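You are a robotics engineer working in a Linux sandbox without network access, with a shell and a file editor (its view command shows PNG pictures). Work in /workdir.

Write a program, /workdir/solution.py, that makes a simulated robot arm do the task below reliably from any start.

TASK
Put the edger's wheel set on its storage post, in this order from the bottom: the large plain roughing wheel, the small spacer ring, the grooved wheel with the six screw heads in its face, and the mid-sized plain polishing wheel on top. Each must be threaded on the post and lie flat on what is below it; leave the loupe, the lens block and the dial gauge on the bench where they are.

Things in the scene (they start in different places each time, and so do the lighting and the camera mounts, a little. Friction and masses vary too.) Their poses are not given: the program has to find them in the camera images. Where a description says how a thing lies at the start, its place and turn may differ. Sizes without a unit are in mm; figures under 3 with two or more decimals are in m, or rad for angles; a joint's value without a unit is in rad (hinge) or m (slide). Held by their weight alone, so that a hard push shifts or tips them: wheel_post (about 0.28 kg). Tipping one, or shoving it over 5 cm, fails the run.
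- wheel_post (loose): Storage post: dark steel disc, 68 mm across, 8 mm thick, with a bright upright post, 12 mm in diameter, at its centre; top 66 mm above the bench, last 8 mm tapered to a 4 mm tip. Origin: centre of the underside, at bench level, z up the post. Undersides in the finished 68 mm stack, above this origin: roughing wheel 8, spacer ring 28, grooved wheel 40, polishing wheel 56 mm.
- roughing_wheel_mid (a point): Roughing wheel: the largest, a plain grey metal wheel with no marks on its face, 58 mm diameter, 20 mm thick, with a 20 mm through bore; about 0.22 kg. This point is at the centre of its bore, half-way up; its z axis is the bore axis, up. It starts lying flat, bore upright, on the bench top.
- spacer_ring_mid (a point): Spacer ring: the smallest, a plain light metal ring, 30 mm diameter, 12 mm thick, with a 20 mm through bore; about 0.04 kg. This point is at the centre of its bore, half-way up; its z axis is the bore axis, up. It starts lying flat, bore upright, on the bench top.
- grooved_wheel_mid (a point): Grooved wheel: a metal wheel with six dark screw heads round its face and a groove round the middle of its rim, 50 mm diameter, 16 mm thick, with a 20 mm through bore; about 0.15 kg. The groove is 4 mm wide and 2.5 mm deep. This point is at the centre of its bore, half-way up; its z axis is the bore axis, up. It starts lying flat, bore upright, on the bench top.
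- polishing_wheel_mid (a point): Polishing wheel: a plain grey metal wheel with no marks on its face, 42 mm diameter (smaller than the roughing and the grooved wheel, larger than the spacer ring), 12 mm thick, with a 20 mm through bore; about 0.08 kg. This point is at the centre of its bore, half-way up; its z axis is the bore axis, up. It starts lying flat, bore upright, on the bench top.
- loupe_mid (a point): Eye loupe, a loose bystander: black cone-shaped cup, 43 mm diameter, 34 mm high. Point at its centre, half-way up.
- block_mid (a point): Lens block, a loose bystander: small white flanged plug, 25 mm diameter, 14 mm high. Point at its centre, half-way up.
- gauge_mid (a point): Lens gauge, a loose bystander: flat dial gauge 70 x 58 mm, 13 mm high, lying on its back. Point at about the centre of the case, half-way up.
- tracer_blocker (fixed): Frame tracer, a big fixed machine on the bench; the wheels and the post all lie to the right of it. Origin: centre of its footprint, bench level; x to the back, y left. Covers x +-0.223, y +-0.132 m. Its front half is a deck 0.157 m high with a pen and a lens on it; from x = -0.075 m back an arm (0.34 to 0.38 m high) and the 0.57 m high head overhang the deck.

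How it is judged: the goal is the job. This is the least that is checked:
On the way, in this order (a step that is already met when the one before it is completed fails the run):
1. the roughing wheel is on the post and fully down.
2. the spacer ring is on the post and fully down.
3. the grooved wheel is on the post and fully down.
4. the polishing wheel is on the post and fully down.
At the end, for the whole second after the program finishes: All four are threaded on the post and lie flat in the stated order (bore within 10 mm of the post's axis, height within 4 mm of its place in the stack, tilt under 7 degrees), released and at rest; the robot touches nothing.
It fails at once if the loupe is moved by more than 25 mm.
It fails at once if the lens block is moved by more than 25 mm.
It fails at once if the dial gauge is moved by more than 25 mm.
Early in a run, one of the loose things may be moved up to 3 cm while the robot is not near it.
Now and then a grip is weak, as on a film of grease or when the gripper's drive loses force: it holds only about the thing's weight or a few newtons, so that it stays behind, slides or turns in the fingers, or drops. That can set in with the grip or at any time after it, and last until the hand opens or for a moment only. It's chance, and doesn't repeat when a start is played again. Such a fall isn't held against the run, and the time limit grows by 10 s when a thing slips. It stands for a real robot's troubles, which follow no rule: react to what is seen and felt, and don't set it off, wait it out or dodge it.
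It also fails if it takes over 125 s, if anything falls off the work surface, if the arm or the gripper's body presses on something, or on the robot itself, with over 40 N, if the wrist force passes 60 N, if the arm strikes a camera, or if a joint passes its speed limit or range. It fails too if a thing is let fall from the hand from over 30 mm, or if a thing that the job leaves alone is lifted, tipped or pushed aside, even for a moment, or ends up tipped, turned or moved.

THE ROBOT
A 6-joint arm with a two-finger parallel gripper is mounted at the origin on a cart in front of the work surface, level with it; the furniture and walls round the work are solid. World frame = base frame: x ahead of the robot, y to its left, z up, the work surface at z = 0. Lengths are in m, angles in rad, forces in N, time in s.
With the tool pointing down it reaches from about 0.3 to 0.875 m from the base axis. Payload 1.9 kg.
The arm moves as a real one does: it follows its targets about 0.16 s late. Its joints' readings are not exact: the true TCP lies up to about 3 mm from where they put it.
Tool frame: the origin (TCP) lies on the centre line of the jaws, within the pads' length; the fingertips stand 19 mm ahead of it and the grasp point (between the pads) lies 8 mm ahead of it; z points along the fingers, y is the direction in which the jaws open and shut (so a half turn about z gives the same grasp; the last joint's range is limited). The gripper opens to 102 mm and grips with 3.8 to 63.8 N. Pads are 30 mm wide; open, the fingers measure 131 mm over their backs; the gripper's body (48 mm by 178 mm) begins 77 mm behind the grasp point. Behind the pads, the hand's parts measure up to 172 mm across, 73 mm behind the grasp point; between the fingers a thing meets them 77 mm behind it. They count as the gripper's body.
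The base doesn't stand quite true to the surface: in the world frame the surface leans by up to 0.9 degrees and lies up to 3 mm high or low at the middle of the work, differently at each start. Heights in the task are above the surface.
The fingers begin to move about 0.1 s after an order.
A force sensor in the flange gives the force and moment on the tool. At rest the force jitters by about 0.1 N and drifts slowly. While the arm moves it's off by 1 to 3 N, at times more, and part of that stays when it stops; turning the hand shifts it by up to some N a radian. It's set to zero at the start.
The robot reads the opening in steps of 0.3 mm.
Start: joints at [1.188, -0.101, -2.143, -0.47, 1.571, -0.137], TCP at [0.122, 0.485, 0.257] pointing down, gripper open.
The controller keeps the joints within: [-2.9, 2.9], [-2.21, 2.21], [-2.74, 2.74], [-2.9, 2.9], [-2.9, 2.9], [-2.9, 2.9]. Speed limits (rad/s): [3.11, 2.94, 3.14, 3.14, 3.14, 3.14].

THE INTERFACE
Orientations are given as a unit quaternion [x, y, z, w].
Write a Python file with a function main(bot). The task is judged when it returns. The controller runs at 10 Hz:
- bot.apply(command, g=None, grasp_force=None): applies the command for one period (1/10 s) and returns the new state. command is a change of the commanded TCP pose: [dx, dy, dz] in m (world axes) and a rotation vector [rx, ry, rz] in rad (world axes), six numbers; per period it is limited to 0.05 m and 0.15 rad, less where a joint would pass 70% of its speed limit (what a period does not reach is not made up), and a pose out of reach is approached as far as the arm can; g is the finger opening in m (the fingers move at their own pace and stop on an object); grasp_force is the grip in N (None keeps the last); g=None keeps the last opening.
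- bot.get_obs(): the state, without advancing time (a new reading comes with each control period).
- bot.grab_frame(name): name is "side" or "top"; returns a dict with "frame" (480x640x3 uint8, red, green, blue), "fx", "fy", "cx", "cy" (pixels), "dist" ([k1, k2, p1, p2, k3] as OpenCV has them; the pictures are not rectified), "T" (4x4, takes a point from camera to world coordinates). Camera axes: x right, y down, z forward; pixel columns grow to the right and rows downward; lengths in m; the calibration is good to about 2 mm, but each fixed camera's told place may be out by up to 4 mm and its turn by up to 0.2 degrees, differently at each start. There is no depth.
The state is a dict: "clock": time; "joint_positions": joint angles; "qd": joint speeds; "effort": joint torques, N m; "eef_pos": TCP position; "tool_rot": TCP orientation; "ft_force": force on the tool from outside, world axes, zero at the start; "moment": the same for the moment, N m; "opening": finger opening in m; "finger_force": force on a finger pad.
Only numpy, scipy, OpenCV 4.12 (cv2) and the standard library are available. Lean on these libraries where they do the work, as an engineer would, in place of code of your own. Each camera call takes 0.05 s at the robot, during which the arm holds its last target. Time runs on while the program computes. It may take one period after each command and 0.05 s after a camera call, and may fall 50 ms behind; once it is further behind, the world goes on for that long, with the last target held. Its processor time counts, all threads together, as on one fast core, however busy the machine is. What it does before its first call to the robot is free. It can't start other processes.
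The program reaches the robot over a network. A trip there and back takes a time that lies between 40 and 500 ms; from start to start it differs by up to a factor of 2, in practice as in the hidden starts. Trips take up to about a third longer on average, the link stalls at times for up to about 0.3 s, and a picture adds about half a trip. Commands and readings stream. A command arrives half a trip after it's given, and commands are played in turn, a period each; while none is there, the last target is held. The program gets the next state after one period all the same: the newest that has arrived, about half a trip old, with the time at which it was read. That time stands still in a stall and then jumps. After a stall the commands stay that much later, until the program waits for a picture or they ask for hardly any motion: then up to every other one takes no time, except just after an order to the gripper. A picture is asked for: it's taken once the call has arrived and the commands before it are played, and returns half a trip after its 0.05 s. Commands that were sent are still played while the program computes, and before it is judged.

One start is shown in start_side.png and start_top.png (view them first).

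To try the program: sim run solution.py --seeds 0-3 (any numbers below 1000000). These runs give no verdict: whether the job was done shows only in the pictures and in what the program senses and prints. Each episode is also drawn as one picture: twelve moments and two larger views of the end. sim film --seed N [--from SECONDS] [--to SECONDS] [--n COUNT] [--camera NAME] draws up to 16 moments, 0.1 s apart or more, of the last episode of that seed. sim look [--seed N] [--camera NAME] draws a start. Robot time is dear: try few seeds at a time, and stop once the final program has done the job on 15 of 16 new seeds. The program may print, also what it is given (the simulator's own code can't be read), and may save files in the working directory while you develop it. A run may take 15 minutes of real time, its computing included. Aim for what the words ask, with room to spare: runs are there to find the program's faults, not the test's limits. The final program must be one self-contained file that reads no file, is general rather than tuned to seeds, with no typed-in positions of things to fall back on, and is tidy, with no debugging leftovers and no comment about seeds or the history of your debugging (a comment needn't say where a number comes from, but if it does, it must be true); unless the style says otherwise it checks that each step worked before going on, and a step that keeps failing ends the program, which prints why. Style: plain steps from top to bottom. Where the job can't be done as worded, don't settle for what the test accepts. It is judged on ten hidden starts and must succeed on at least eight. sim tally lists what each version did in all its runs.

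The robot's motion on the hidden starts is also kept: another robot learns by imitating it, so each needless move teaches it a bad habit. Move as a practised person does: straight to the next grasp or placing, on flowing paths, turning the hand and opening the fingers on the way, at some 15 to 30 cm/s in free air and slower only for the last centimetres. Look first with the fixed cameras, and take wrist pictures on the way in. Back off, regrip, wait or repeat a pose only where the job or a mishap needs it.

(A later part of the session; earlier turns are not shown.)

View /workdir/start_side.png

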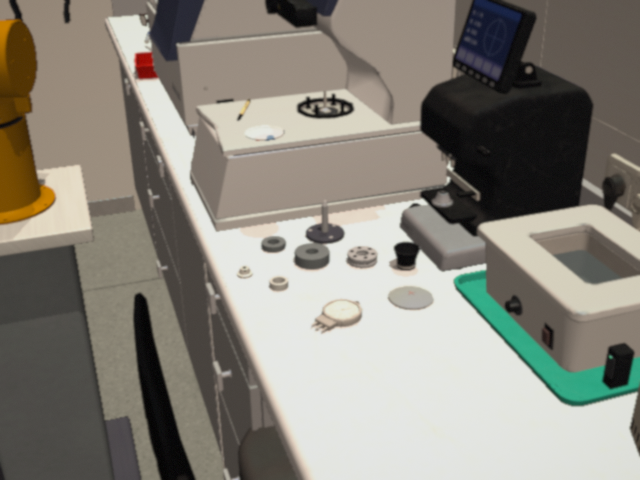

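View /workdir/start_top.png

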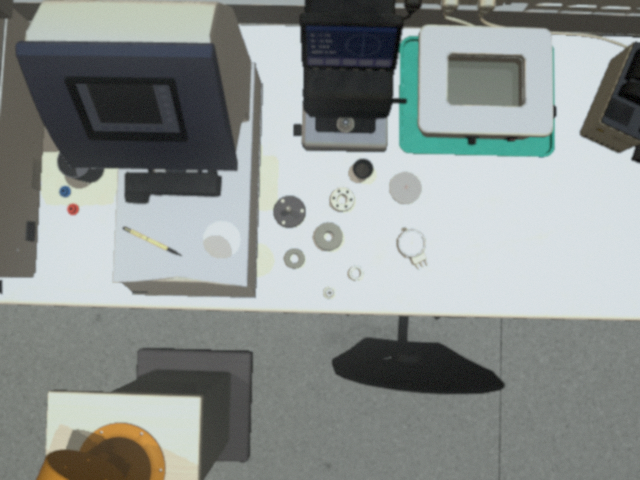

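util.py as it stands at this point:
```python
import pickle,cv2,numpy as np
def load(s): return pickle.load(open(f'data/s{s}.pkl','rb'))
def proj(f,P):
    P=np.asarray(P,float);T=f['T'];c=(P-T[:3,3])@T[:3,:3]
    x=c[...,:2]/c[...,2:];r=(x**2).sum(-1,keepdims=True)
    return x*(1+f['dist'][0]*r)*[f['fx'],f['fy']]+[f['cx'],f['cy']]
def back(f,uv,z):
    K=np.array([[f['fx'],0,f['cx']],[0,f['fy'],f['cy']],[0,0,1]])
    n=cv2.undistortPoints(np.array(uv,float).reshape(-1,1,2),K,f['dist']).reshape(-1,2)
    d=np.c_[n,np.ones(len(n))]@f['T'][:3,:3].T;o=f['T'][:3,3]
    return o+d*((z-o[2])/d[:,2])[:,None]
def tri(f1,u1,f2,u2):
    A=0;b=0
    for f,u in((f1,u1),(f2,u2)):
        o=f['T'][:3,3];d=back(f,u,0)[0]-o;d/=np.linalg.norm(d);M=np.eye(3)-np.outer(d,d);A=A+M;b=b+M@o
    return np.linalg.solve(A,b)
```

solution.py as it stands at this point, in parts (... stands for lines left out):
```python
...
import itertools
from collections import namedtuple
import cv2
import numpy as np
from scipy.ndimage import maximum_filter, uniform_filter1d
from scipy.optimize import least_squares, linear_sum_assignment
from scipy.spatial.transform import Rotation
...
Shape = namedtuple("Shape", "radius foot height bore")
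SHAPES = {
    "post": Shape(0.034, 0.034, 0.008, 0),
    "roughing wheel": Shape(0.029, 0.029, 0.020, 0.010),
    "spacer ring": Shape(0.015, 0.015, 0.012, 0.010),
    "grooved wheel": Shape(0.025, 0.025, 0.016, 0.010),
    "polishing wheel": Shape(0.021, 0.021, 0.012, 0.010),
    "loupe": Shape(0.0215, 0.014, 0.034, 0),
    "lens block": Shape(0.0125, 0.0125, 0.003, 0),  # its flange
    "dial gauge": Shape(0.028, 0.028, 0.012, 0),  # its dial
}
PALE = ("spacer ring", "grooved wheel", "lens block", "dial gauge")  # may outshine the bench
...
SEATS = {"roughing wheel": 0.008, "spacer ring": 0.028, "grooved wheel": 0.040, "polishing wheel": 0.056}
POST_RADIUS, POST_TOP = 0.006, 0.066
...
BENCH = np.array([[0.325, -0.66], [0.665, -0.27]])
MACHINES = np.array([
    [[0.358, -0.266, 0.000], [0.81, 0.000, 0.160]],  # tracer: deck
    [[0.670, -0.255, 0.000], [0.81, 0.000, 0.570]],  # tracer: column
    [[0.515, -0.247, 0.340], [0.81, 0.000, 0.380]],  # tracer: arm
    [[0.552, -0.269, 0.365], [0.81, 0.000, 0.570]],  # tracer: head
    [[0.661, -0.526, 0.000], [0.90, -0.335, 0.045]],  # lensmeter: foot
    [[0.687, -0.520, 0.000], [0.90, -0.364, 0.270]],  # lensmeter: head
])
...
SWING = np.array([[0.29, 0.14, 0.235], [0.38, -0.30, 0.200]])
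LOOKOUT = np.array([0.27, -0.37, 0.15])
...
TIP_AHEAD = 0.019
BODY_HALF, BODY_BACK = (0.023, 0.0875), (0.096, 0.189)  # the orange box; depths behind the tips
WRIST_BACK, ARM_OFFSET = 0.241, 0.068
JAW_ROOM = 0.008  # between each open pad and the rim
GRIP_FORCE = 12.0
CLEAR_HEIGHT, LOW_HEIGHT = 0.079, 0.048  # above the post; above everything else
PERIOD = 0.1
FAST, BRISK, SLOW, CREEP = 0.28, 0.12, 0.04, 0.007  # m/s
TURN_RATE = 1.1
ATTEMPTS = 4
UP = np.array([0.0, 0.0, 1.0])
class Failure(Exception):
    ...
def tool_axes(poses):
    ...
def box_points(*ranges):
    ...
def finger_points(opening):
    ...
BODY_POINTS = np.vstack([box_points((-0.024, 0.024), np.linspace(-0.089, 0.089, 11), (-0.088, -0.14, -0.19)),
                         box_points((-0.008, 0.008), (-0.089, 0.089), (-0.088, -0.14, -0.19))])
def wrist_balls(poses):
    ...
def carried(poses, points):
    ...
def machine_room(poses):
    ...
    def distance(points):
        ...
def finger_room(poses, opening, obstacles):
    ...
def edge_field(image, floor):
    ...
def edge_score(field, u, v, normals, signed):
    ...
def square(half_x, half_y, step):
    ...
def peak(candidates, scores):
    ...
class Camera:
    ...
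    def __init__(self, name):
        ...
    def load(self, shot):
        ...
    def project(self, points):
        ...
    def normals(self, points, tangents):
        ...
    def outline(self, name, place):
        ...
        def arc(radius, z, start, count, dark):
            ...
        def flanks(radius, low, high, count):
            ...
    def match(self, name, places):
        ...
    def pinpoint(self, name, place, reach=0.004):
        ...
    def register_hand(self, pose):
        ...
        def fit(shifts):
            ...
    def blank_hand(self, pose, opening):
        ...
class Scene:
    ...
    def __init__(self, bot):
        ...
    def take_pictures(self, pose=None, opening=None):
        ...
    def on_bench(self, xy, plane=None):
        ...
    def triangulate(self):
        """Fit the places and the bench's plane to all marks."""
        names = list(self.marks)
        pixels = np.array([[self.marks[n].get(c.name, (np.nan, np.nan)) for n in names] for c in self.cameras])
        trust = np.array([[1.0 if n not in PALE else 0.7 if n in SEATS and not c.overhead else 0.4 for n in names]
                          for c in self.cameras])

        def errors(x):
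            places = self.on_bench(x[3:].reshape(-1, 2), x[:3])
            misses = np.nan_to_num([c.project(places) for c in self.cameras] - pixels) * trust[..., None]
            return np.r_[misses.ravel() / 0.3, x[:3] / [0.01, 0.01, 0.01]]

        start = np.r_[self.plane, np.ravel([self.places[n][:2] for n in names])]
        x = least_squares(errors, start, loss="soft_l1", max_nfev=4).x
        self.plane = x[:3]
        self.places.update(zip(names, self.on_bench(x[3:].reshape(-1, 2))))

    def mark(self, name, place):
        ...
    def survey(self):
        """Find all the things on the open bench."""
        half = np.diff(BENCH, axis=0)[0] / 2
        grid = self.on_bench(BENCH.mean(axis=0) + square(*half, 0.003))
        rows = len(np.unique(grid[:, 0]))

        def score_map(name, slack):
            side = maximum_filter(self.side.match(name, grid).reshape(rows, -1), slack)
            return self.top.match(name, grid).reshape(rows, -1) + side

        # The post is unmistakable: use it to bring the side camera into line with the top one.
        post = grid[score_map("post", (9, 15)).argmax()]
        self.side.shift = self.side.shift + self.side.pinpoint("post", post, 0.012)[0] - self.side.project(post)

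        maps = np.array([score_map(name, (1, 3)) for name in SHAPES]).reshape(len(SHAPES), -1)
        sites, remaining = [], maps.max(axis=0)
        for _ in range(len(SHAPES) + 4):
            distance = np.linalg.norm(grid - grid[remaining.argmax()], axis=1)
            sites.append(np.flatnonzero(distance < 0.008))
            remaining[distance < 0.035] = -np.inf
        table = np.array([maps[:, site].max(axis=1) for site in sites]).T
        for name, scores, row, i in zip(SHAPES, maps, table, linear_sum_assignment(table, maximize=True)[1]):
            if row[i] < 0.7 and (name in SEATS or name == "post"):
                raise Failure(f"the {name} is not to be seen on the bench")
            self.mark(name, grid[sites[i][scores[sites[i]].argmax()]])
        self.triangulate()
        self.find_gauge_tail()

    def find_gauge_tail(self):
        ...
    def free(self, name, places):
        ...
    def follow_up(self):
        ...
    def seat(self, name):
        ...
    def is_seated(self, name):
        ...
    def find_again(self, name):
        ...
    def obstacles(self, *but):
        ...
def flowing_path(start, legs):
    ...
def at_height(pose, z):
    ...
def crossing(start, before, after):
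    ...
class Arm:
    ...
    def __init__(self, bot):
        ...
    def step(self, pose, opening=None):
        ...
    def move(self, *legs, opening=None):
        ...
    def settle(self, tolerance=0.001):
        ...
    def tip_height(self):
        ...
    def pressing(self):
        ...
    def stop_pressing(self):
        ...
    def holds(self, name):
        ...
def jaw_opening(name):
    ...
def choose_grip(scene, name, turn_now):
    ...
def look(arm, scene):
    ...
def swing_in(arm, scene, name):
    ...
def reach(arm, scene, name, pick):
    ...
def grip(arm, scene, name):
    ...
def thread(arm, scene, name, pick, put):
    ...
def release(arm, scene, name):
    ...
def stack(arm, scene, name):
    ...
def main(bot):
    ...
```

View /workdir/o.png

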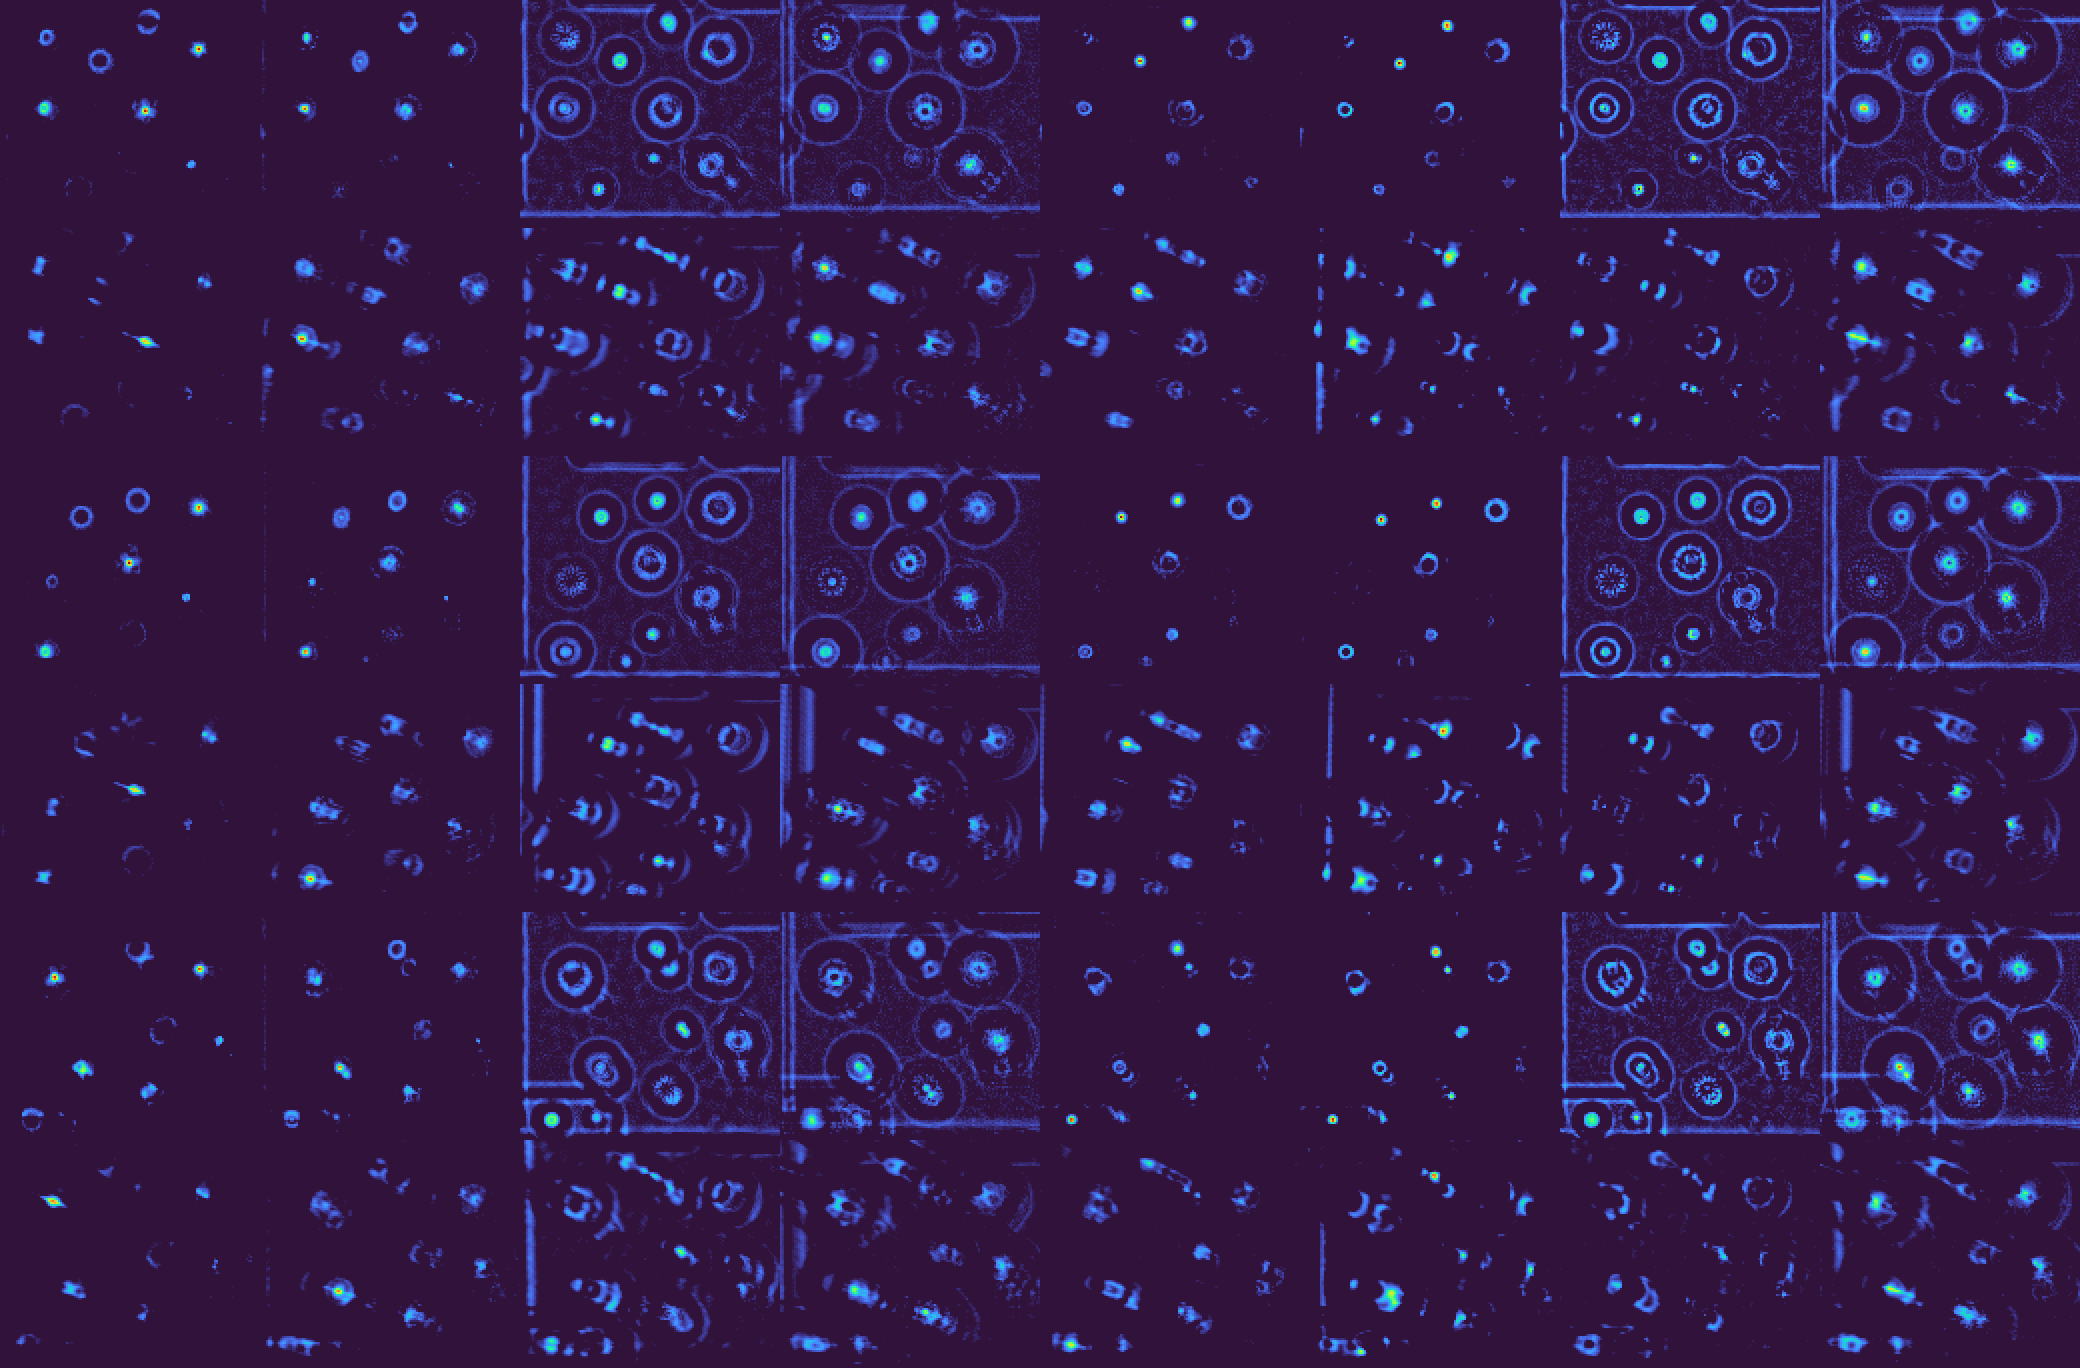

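```bash
cd /workdir; python3 - <<'E'
import re
s=open('solution.py').read()
s=s.replace('x = least_squares(errors, start, loss="soft_l1", max_nfev=4).x','x = least_squares(errors, start, loss="soft_l1", x_scale=0.01, ftol=1e-3).x')
s=s.replace("if row[i] < 0.7 and","if row[i] < 0.5 and")
open('solution.py','w').write(s)
E
python3 t4.py
```

View /workdir/o.png

```text
0 0.52 0.012 [ 0.5 -5.2 12.5] [ 498.3 -489.5] [[-15, -15, 0], [-15, -15, 0], [38, 38, 6], [-15, -15, 0]] []
1 1.13 0.011 [ -2.4 -17.7   0.4] [ 377.8 -338.8] [[-15, -15, 0], [-15, -15, 0], [-15, -15, 0], [-15, -15, 0]] []
2 0.71 0.014 [-0.6 -1.7 12.2] [ 610.9 -328.5] [[-22, 22, 12], [-7, 22, 12], [-15, -38, 12], [-15, -38, 12]] []
3 0.74 0.012 [-1.6 10.3  5. ] [ 504.5 -413.1] [[-15, -15, 0], [-15, -15, 0], [-15, -15, 0], [-15, -15, 0]] []
4 0.42 0.010 [ 0.2 -9.9  3.5] [ 587.8 -341.2] [[15, -7, 6], [-15, -15, 6], [-15, -15, 6], [0, -7, 6]] []
5 0.48 0.012 [-0.2  1.7 12.1] [ 552.2 -435.8] [[-15, -15, 0], [-15, -15, 0], [-15, -15, 0], [-15, -15, 0]] []
6 0.53 0.012 [  0.2 -13.9   2.1] [ 521.7 -474.7] [[-15, -15, 0], [-15, -15, 0], [-15, -15, 0], [-15, -15, 0]] []
7 0.46 0.008 [-1.   2.4 10.9] [ 378.2 -392.1] [[-15, -15, 0], [-15, -15, 0], [15, 15, 0], [30, 30, 6]] []
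8 0.43 0.012 [-0.2 -5.8  1.3] [ 504.5 -465.3] [[-15, -15, 0], [-7, -7, 0], [-15, -15, 0], [-15, -15, 0]] []
9 0.43 0.010 [ -1.6 -13.4  -1.5] [ 413.6 -373.9] [[-7, -7, 0], [-15, -15, 0], [-15, -15, 0], [-7, -7, 0]] []
10 0.46 0.012 [-1.5 -8.1  7.4] [ 504.3 -329.3] [[-15, -15, 0], [-15, -15, 0], [-30, -15, 0], [-15, -15, 0]] []
11 0.65 0.012 [ 0.1  2.5 -3.8] [ 567.3 -353.5] [[-15, -15, 0], [-45, -38, 0], [-15, -15, 0], [-15, -15, 0]] ['spacer ring']
12 0.54 0.012 [ 0.2  6.3 -4.4] [ 396.1 -355.5] [[-15, -15, 0], [-15, -15, 0], [22, 22, 0], [-15, -15, 0]] []
13 0.79 0.017 [ -0.8 -11.6   6.7] [ 501.3 -491.6] [[-7, -7, 0], [-15, -15, 0], [-15, -15, 0], [-15, -15, 0]] []
14 0.61 0.014 [-1.6  7.7  5.1] [ 498.2 -341.3] [[-15, -15, 0], [-30, -22, 0], [-15, -15, 0], [0, 0, 0]] []
15 0.49 0.012 [-1.2  2.3 15. ] [ 450.1 -375.8] [[-15, -15, 0], [-7, -7, 0], [-15, -15, 0], [15, 15, 0]] ['lens block']
16 0.84 0.014 [-0.1 -1.9 -2.5] [ 404.9 -338.3] [[-15, -15, 0], [-15, -15, 0], [-15, -15, 0], [-45, -30, 0]] []
17 0.42 0.011 [-1.9 -2.2  7.7] [ 381.6 -331.7] [[-15, -15, 0], [-15, -15, 0], [-53, -38, 0], [-15, -15, 0]] []
18 0.39 0.011 [1.1 3.7 3.8] [ 473.2 -475.1] [[0, 7, 0], [-15, -15, 0], [-15, -15, 0], [-15, -15, 0]] []
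19 0.52 0.011 [-1.2  8.5 10.6] [ 480.  -442.9] [[-15, -15, 0], [-15, -15, 0], [-7, -7, 0], [22, 22, 6]] []
20 0.68 0.013 [ 1.3 13.2  6.1] [ 378.4 -330.8] [[-15, -15, 0], [0, 0, 0], [-15, -15, 0], [-15, -15, 0]] ['lens block']
21 0.58 0.014 [-0.6 -9.  -0.5] [ 516.5 -330.3] [[-15, -15, 0], [-15, -15, 0], [30, 22, 6], [-15, -15, 0]] []
22 0.61 0.014 [-0.8 -4.4  1.1] [ 399.5 -338.4] [[-15, -15, 0], [-15, -15, 0], [-15, -15, 0], [38, 22, 0]] []
23 0.42 0.012 [ 0.8  0.9 -4.7] [ 488.8 -332.3] [[-15, -15, 0], [-38, -15, 0], [-45, -15, 0], [-15, -15, 0]] ['spacer ring', 'dial gauge']
24 0.52 0.013 [-0.7  4.5 18.1] [ 401.5 -387.3] [[-15, -15, 0], [0, 0, 0], [-15, -15, 0], [-15, -15, 0]] []
25 0.58 0.009 [ -1.5 -14.4  -1.4] [ 414.  -479.5] [[-15, -15, 0], [-90, -90, 0], [-15, -15, 0], [7, 7, 0]] ['spacer ring']
26 0.46 0.009 [-0.7  0.5  2.5] [ 587.5 -405.8] [[-7, 0, 0], [-7, 0, 0], [0, 0, 0], [-7, 0, 0]] []
27 0.42 0.009 [-1.5  1.9  5.2] [ 531.2 -335.7] [[0, 0, 0], [-15, -15, 0], [-15, -15, 0], [-15, -15, 0]] []
28 0.47 0.011 [-1.7  4.5  2.6] [ 525.1 -316.7] [[-7, -7, 0], [-7, -7, 0], [-7, -7, 0], [-7, -7, 0]] []
29 0.38 0.010 [ 0.2 -6.5 -6.5] [ 378.2 -323.8] [[-15, -15, 0], [0, 0, 0], [-15, -15, 0], [-15, -15, 0]] []
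30 0.49 0.013 [-1.   0.2 -4.7] [ 399.6 -427.2] [[-15, -15, 0], [-15, -15, 0], [-15, -15, 0], [-15, -15, 0]] []
31 0.43 0.014 [-0.2 12.2 -2.8] [ 518.2 -498.9] [[-7, -7, 0], [-15, -15, 0], [-15, -15, 0], [-7, -7, 0]] []
32 0.48 0.014 [0.6 5.2 3.4] [ 389.8 -444.5] [[-30, -30, 0], [-7, -7, 0], [-15, -15, 0], [15, 15, 0]] []
33 0.67 0.013 [ -1.3 -13.5   0.1] [ 377.8 -379.2] [[-15, -15, 0], [-15, -15, 0], [22, 22, 0], [-15, -15, 0]] []
34 0.49 0.012 [-0.1 -4.9  0.8] [ 561.6 -362.9] [[-15, -15, 0], [7, 7, 0], [0, 0, 0], [-15, -15, 0]] []
35 0.50 0.014 [-0.4 -8.5 13.7] [ 483.2 -403.3] [[-15, -15, 0], [-7, -7, 0], [-15, -15, 0], [-15, -15, 0]] []
36 0.47 0.014 [ 1.3 -8.7  0.2] [ 584.5 -402.6] [[-7, -7, 0], [-7, -7, 0], [-7, -7, 0], [-7, -7, 0]] []
37 0.56 0.015 [ 1.6  0.4 -8.7] [ 396.4 -326.9] [[-15, -15, 0], [-15, -15, 0], [0, 0, 0], [-45, -30, 0]] []
38 0.51 0.012 [0.5 5.5 2.6] [ 501. -502.] [[-15, -15, 0], [-60, -60, 0], [-15, -15, 0], [-15, -15, 0]] ['lens block']
39 0.41 0.011 [-0.5  8.5  8.5] [ 503.8 -428.3] [[-15, -15, 0], [-15, -15, 0], [-7, -7, 0], [-15, -15, 0]] []
[[-0.04 -0.01  0.    0.08  0.11  0.27  0.19  0.17  0.3   0.54  0.37  0.53]
 [ 0.02 -0.13 -0.07  0.01  0.1   0.48  0.23  0.11  0.31  1.2   0.45  0.26]
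 [ 0.1  -0.36 -0.06  0.01  0.44  0.78  0.13  0.2   1.18  1.69  0.23  0.5 ]
 [ 0.15 -0.25 -0.05 -0.02  0.46  0.74  0.12  0.21  1.25  1.93  0.24  0.46]
 [-0.02 -0.11 -0.05  0.08  0.1   0.38  0.23  0.1   0.3   0.83  0.46  0.33]
 [ 0.1  -0.   -0.05 -0.14  0.13  0.47  0.23  0.11  0.6   1.2   0.53  0.42]
 [ 0.18 -0.04 -0.07 -0.24  0.23  0.42  0.3   0.28  0.77  0.93  0.71  0.72]
 [-0.33 -0.07  0.02  0.44  0.52  0.41  0.31  0.56  1.62  1.09  0.62  1.54]]
```

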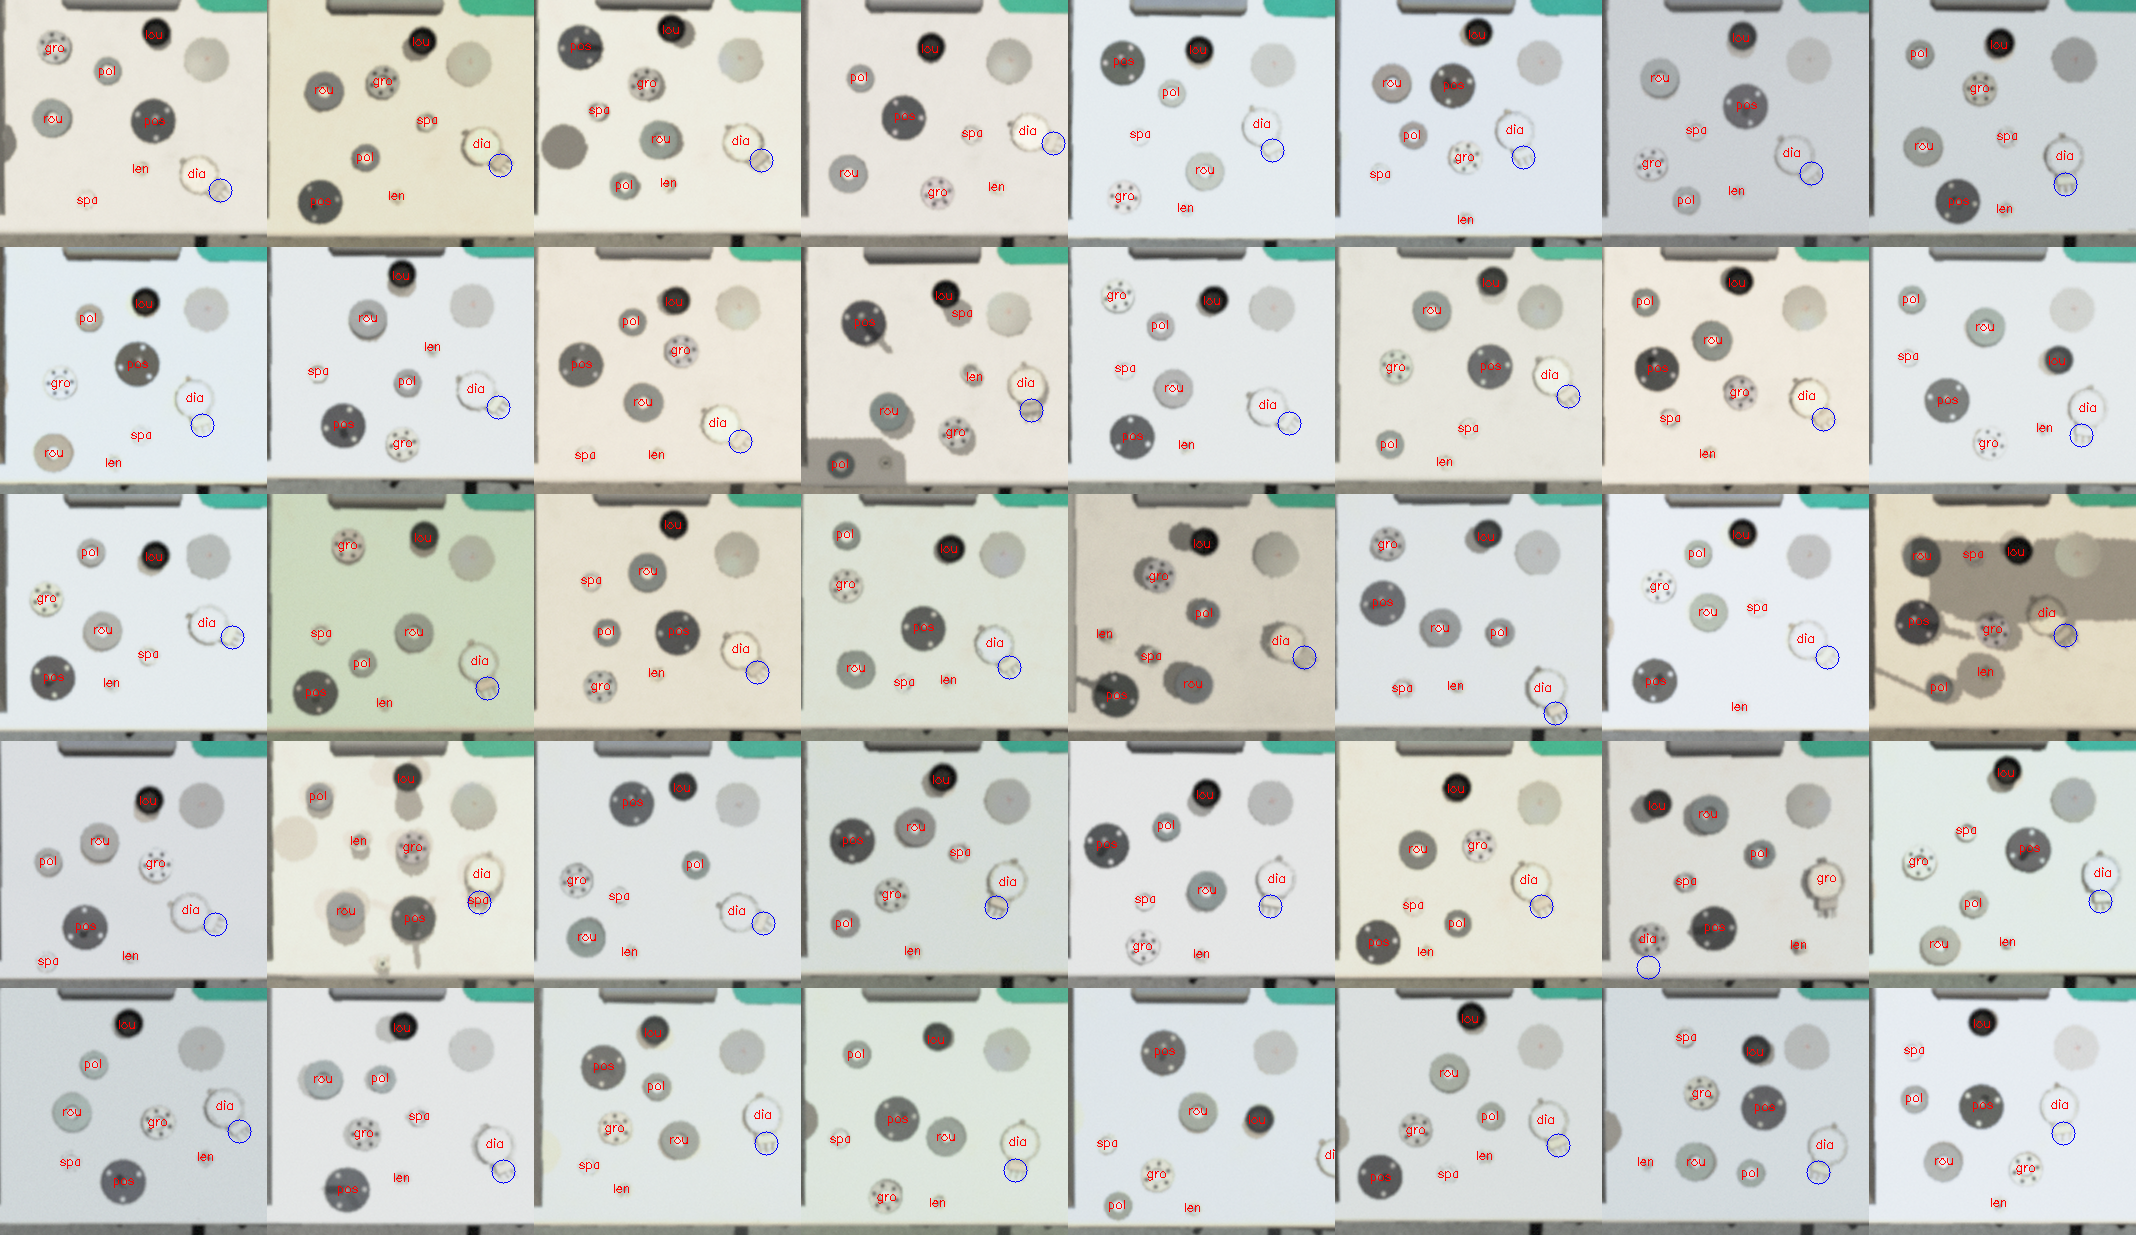

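```bash
cd /workdir; cat > t5.py <<'E'
import solution as S, numpy as np, cv2, time, sys
from util import load
class B:
    def __init__(s,d): s.d=d
    def grab_frame(s,n): return s.d[n][0]
def draw(sc,k=4):
    row=[]
    for c,(w,h) in zip(sc.cameras,((200,170),(270,170))):
        o=(c.project(np.array([.49,-.45,0.01]))-[w/2,h/2]).astype(int)
        im=cv2.resize(c.rgb[o[1]:o[1]+h,o[0]:o[0]+w,::-1].astype(np.uint8),None,fx=k,fy=k,interpolation=2)
        for n,p in sc.places.items():
            if n not in sc.marks: continue
            for u in c.project(p+c.outline(n,p)[0]): im[tuple(np.clip(((u-o+.5)*k).astype(int)[::-1],0,[h*k-1,w*k-1]))]=(0,0,255)
            cv2.putText(im,n[:3],tuple(((c.project(p)-o+[8,12])*k).astype(int)),0,.45,(255,0,0))
        row.append(im)
    return np.hstack(row)
if __name__=='__main__':
  ims=[]
  for s in map(int,sys.argv[1:]):
    sc=S.Scene(B(load(s)));sc.take_pictures();sc.survey();ims.append(draw(sc))
  cv2.imwrite('o.png',np.vstack(ims[:3]))
  if len(ims)>3: cv2.imwrite('o2.png',np.vstack(ims[3:]))
E
python3 t5.py 11 25 30 20 23
```

View /workdir/o.png

View /workdir/o2.png

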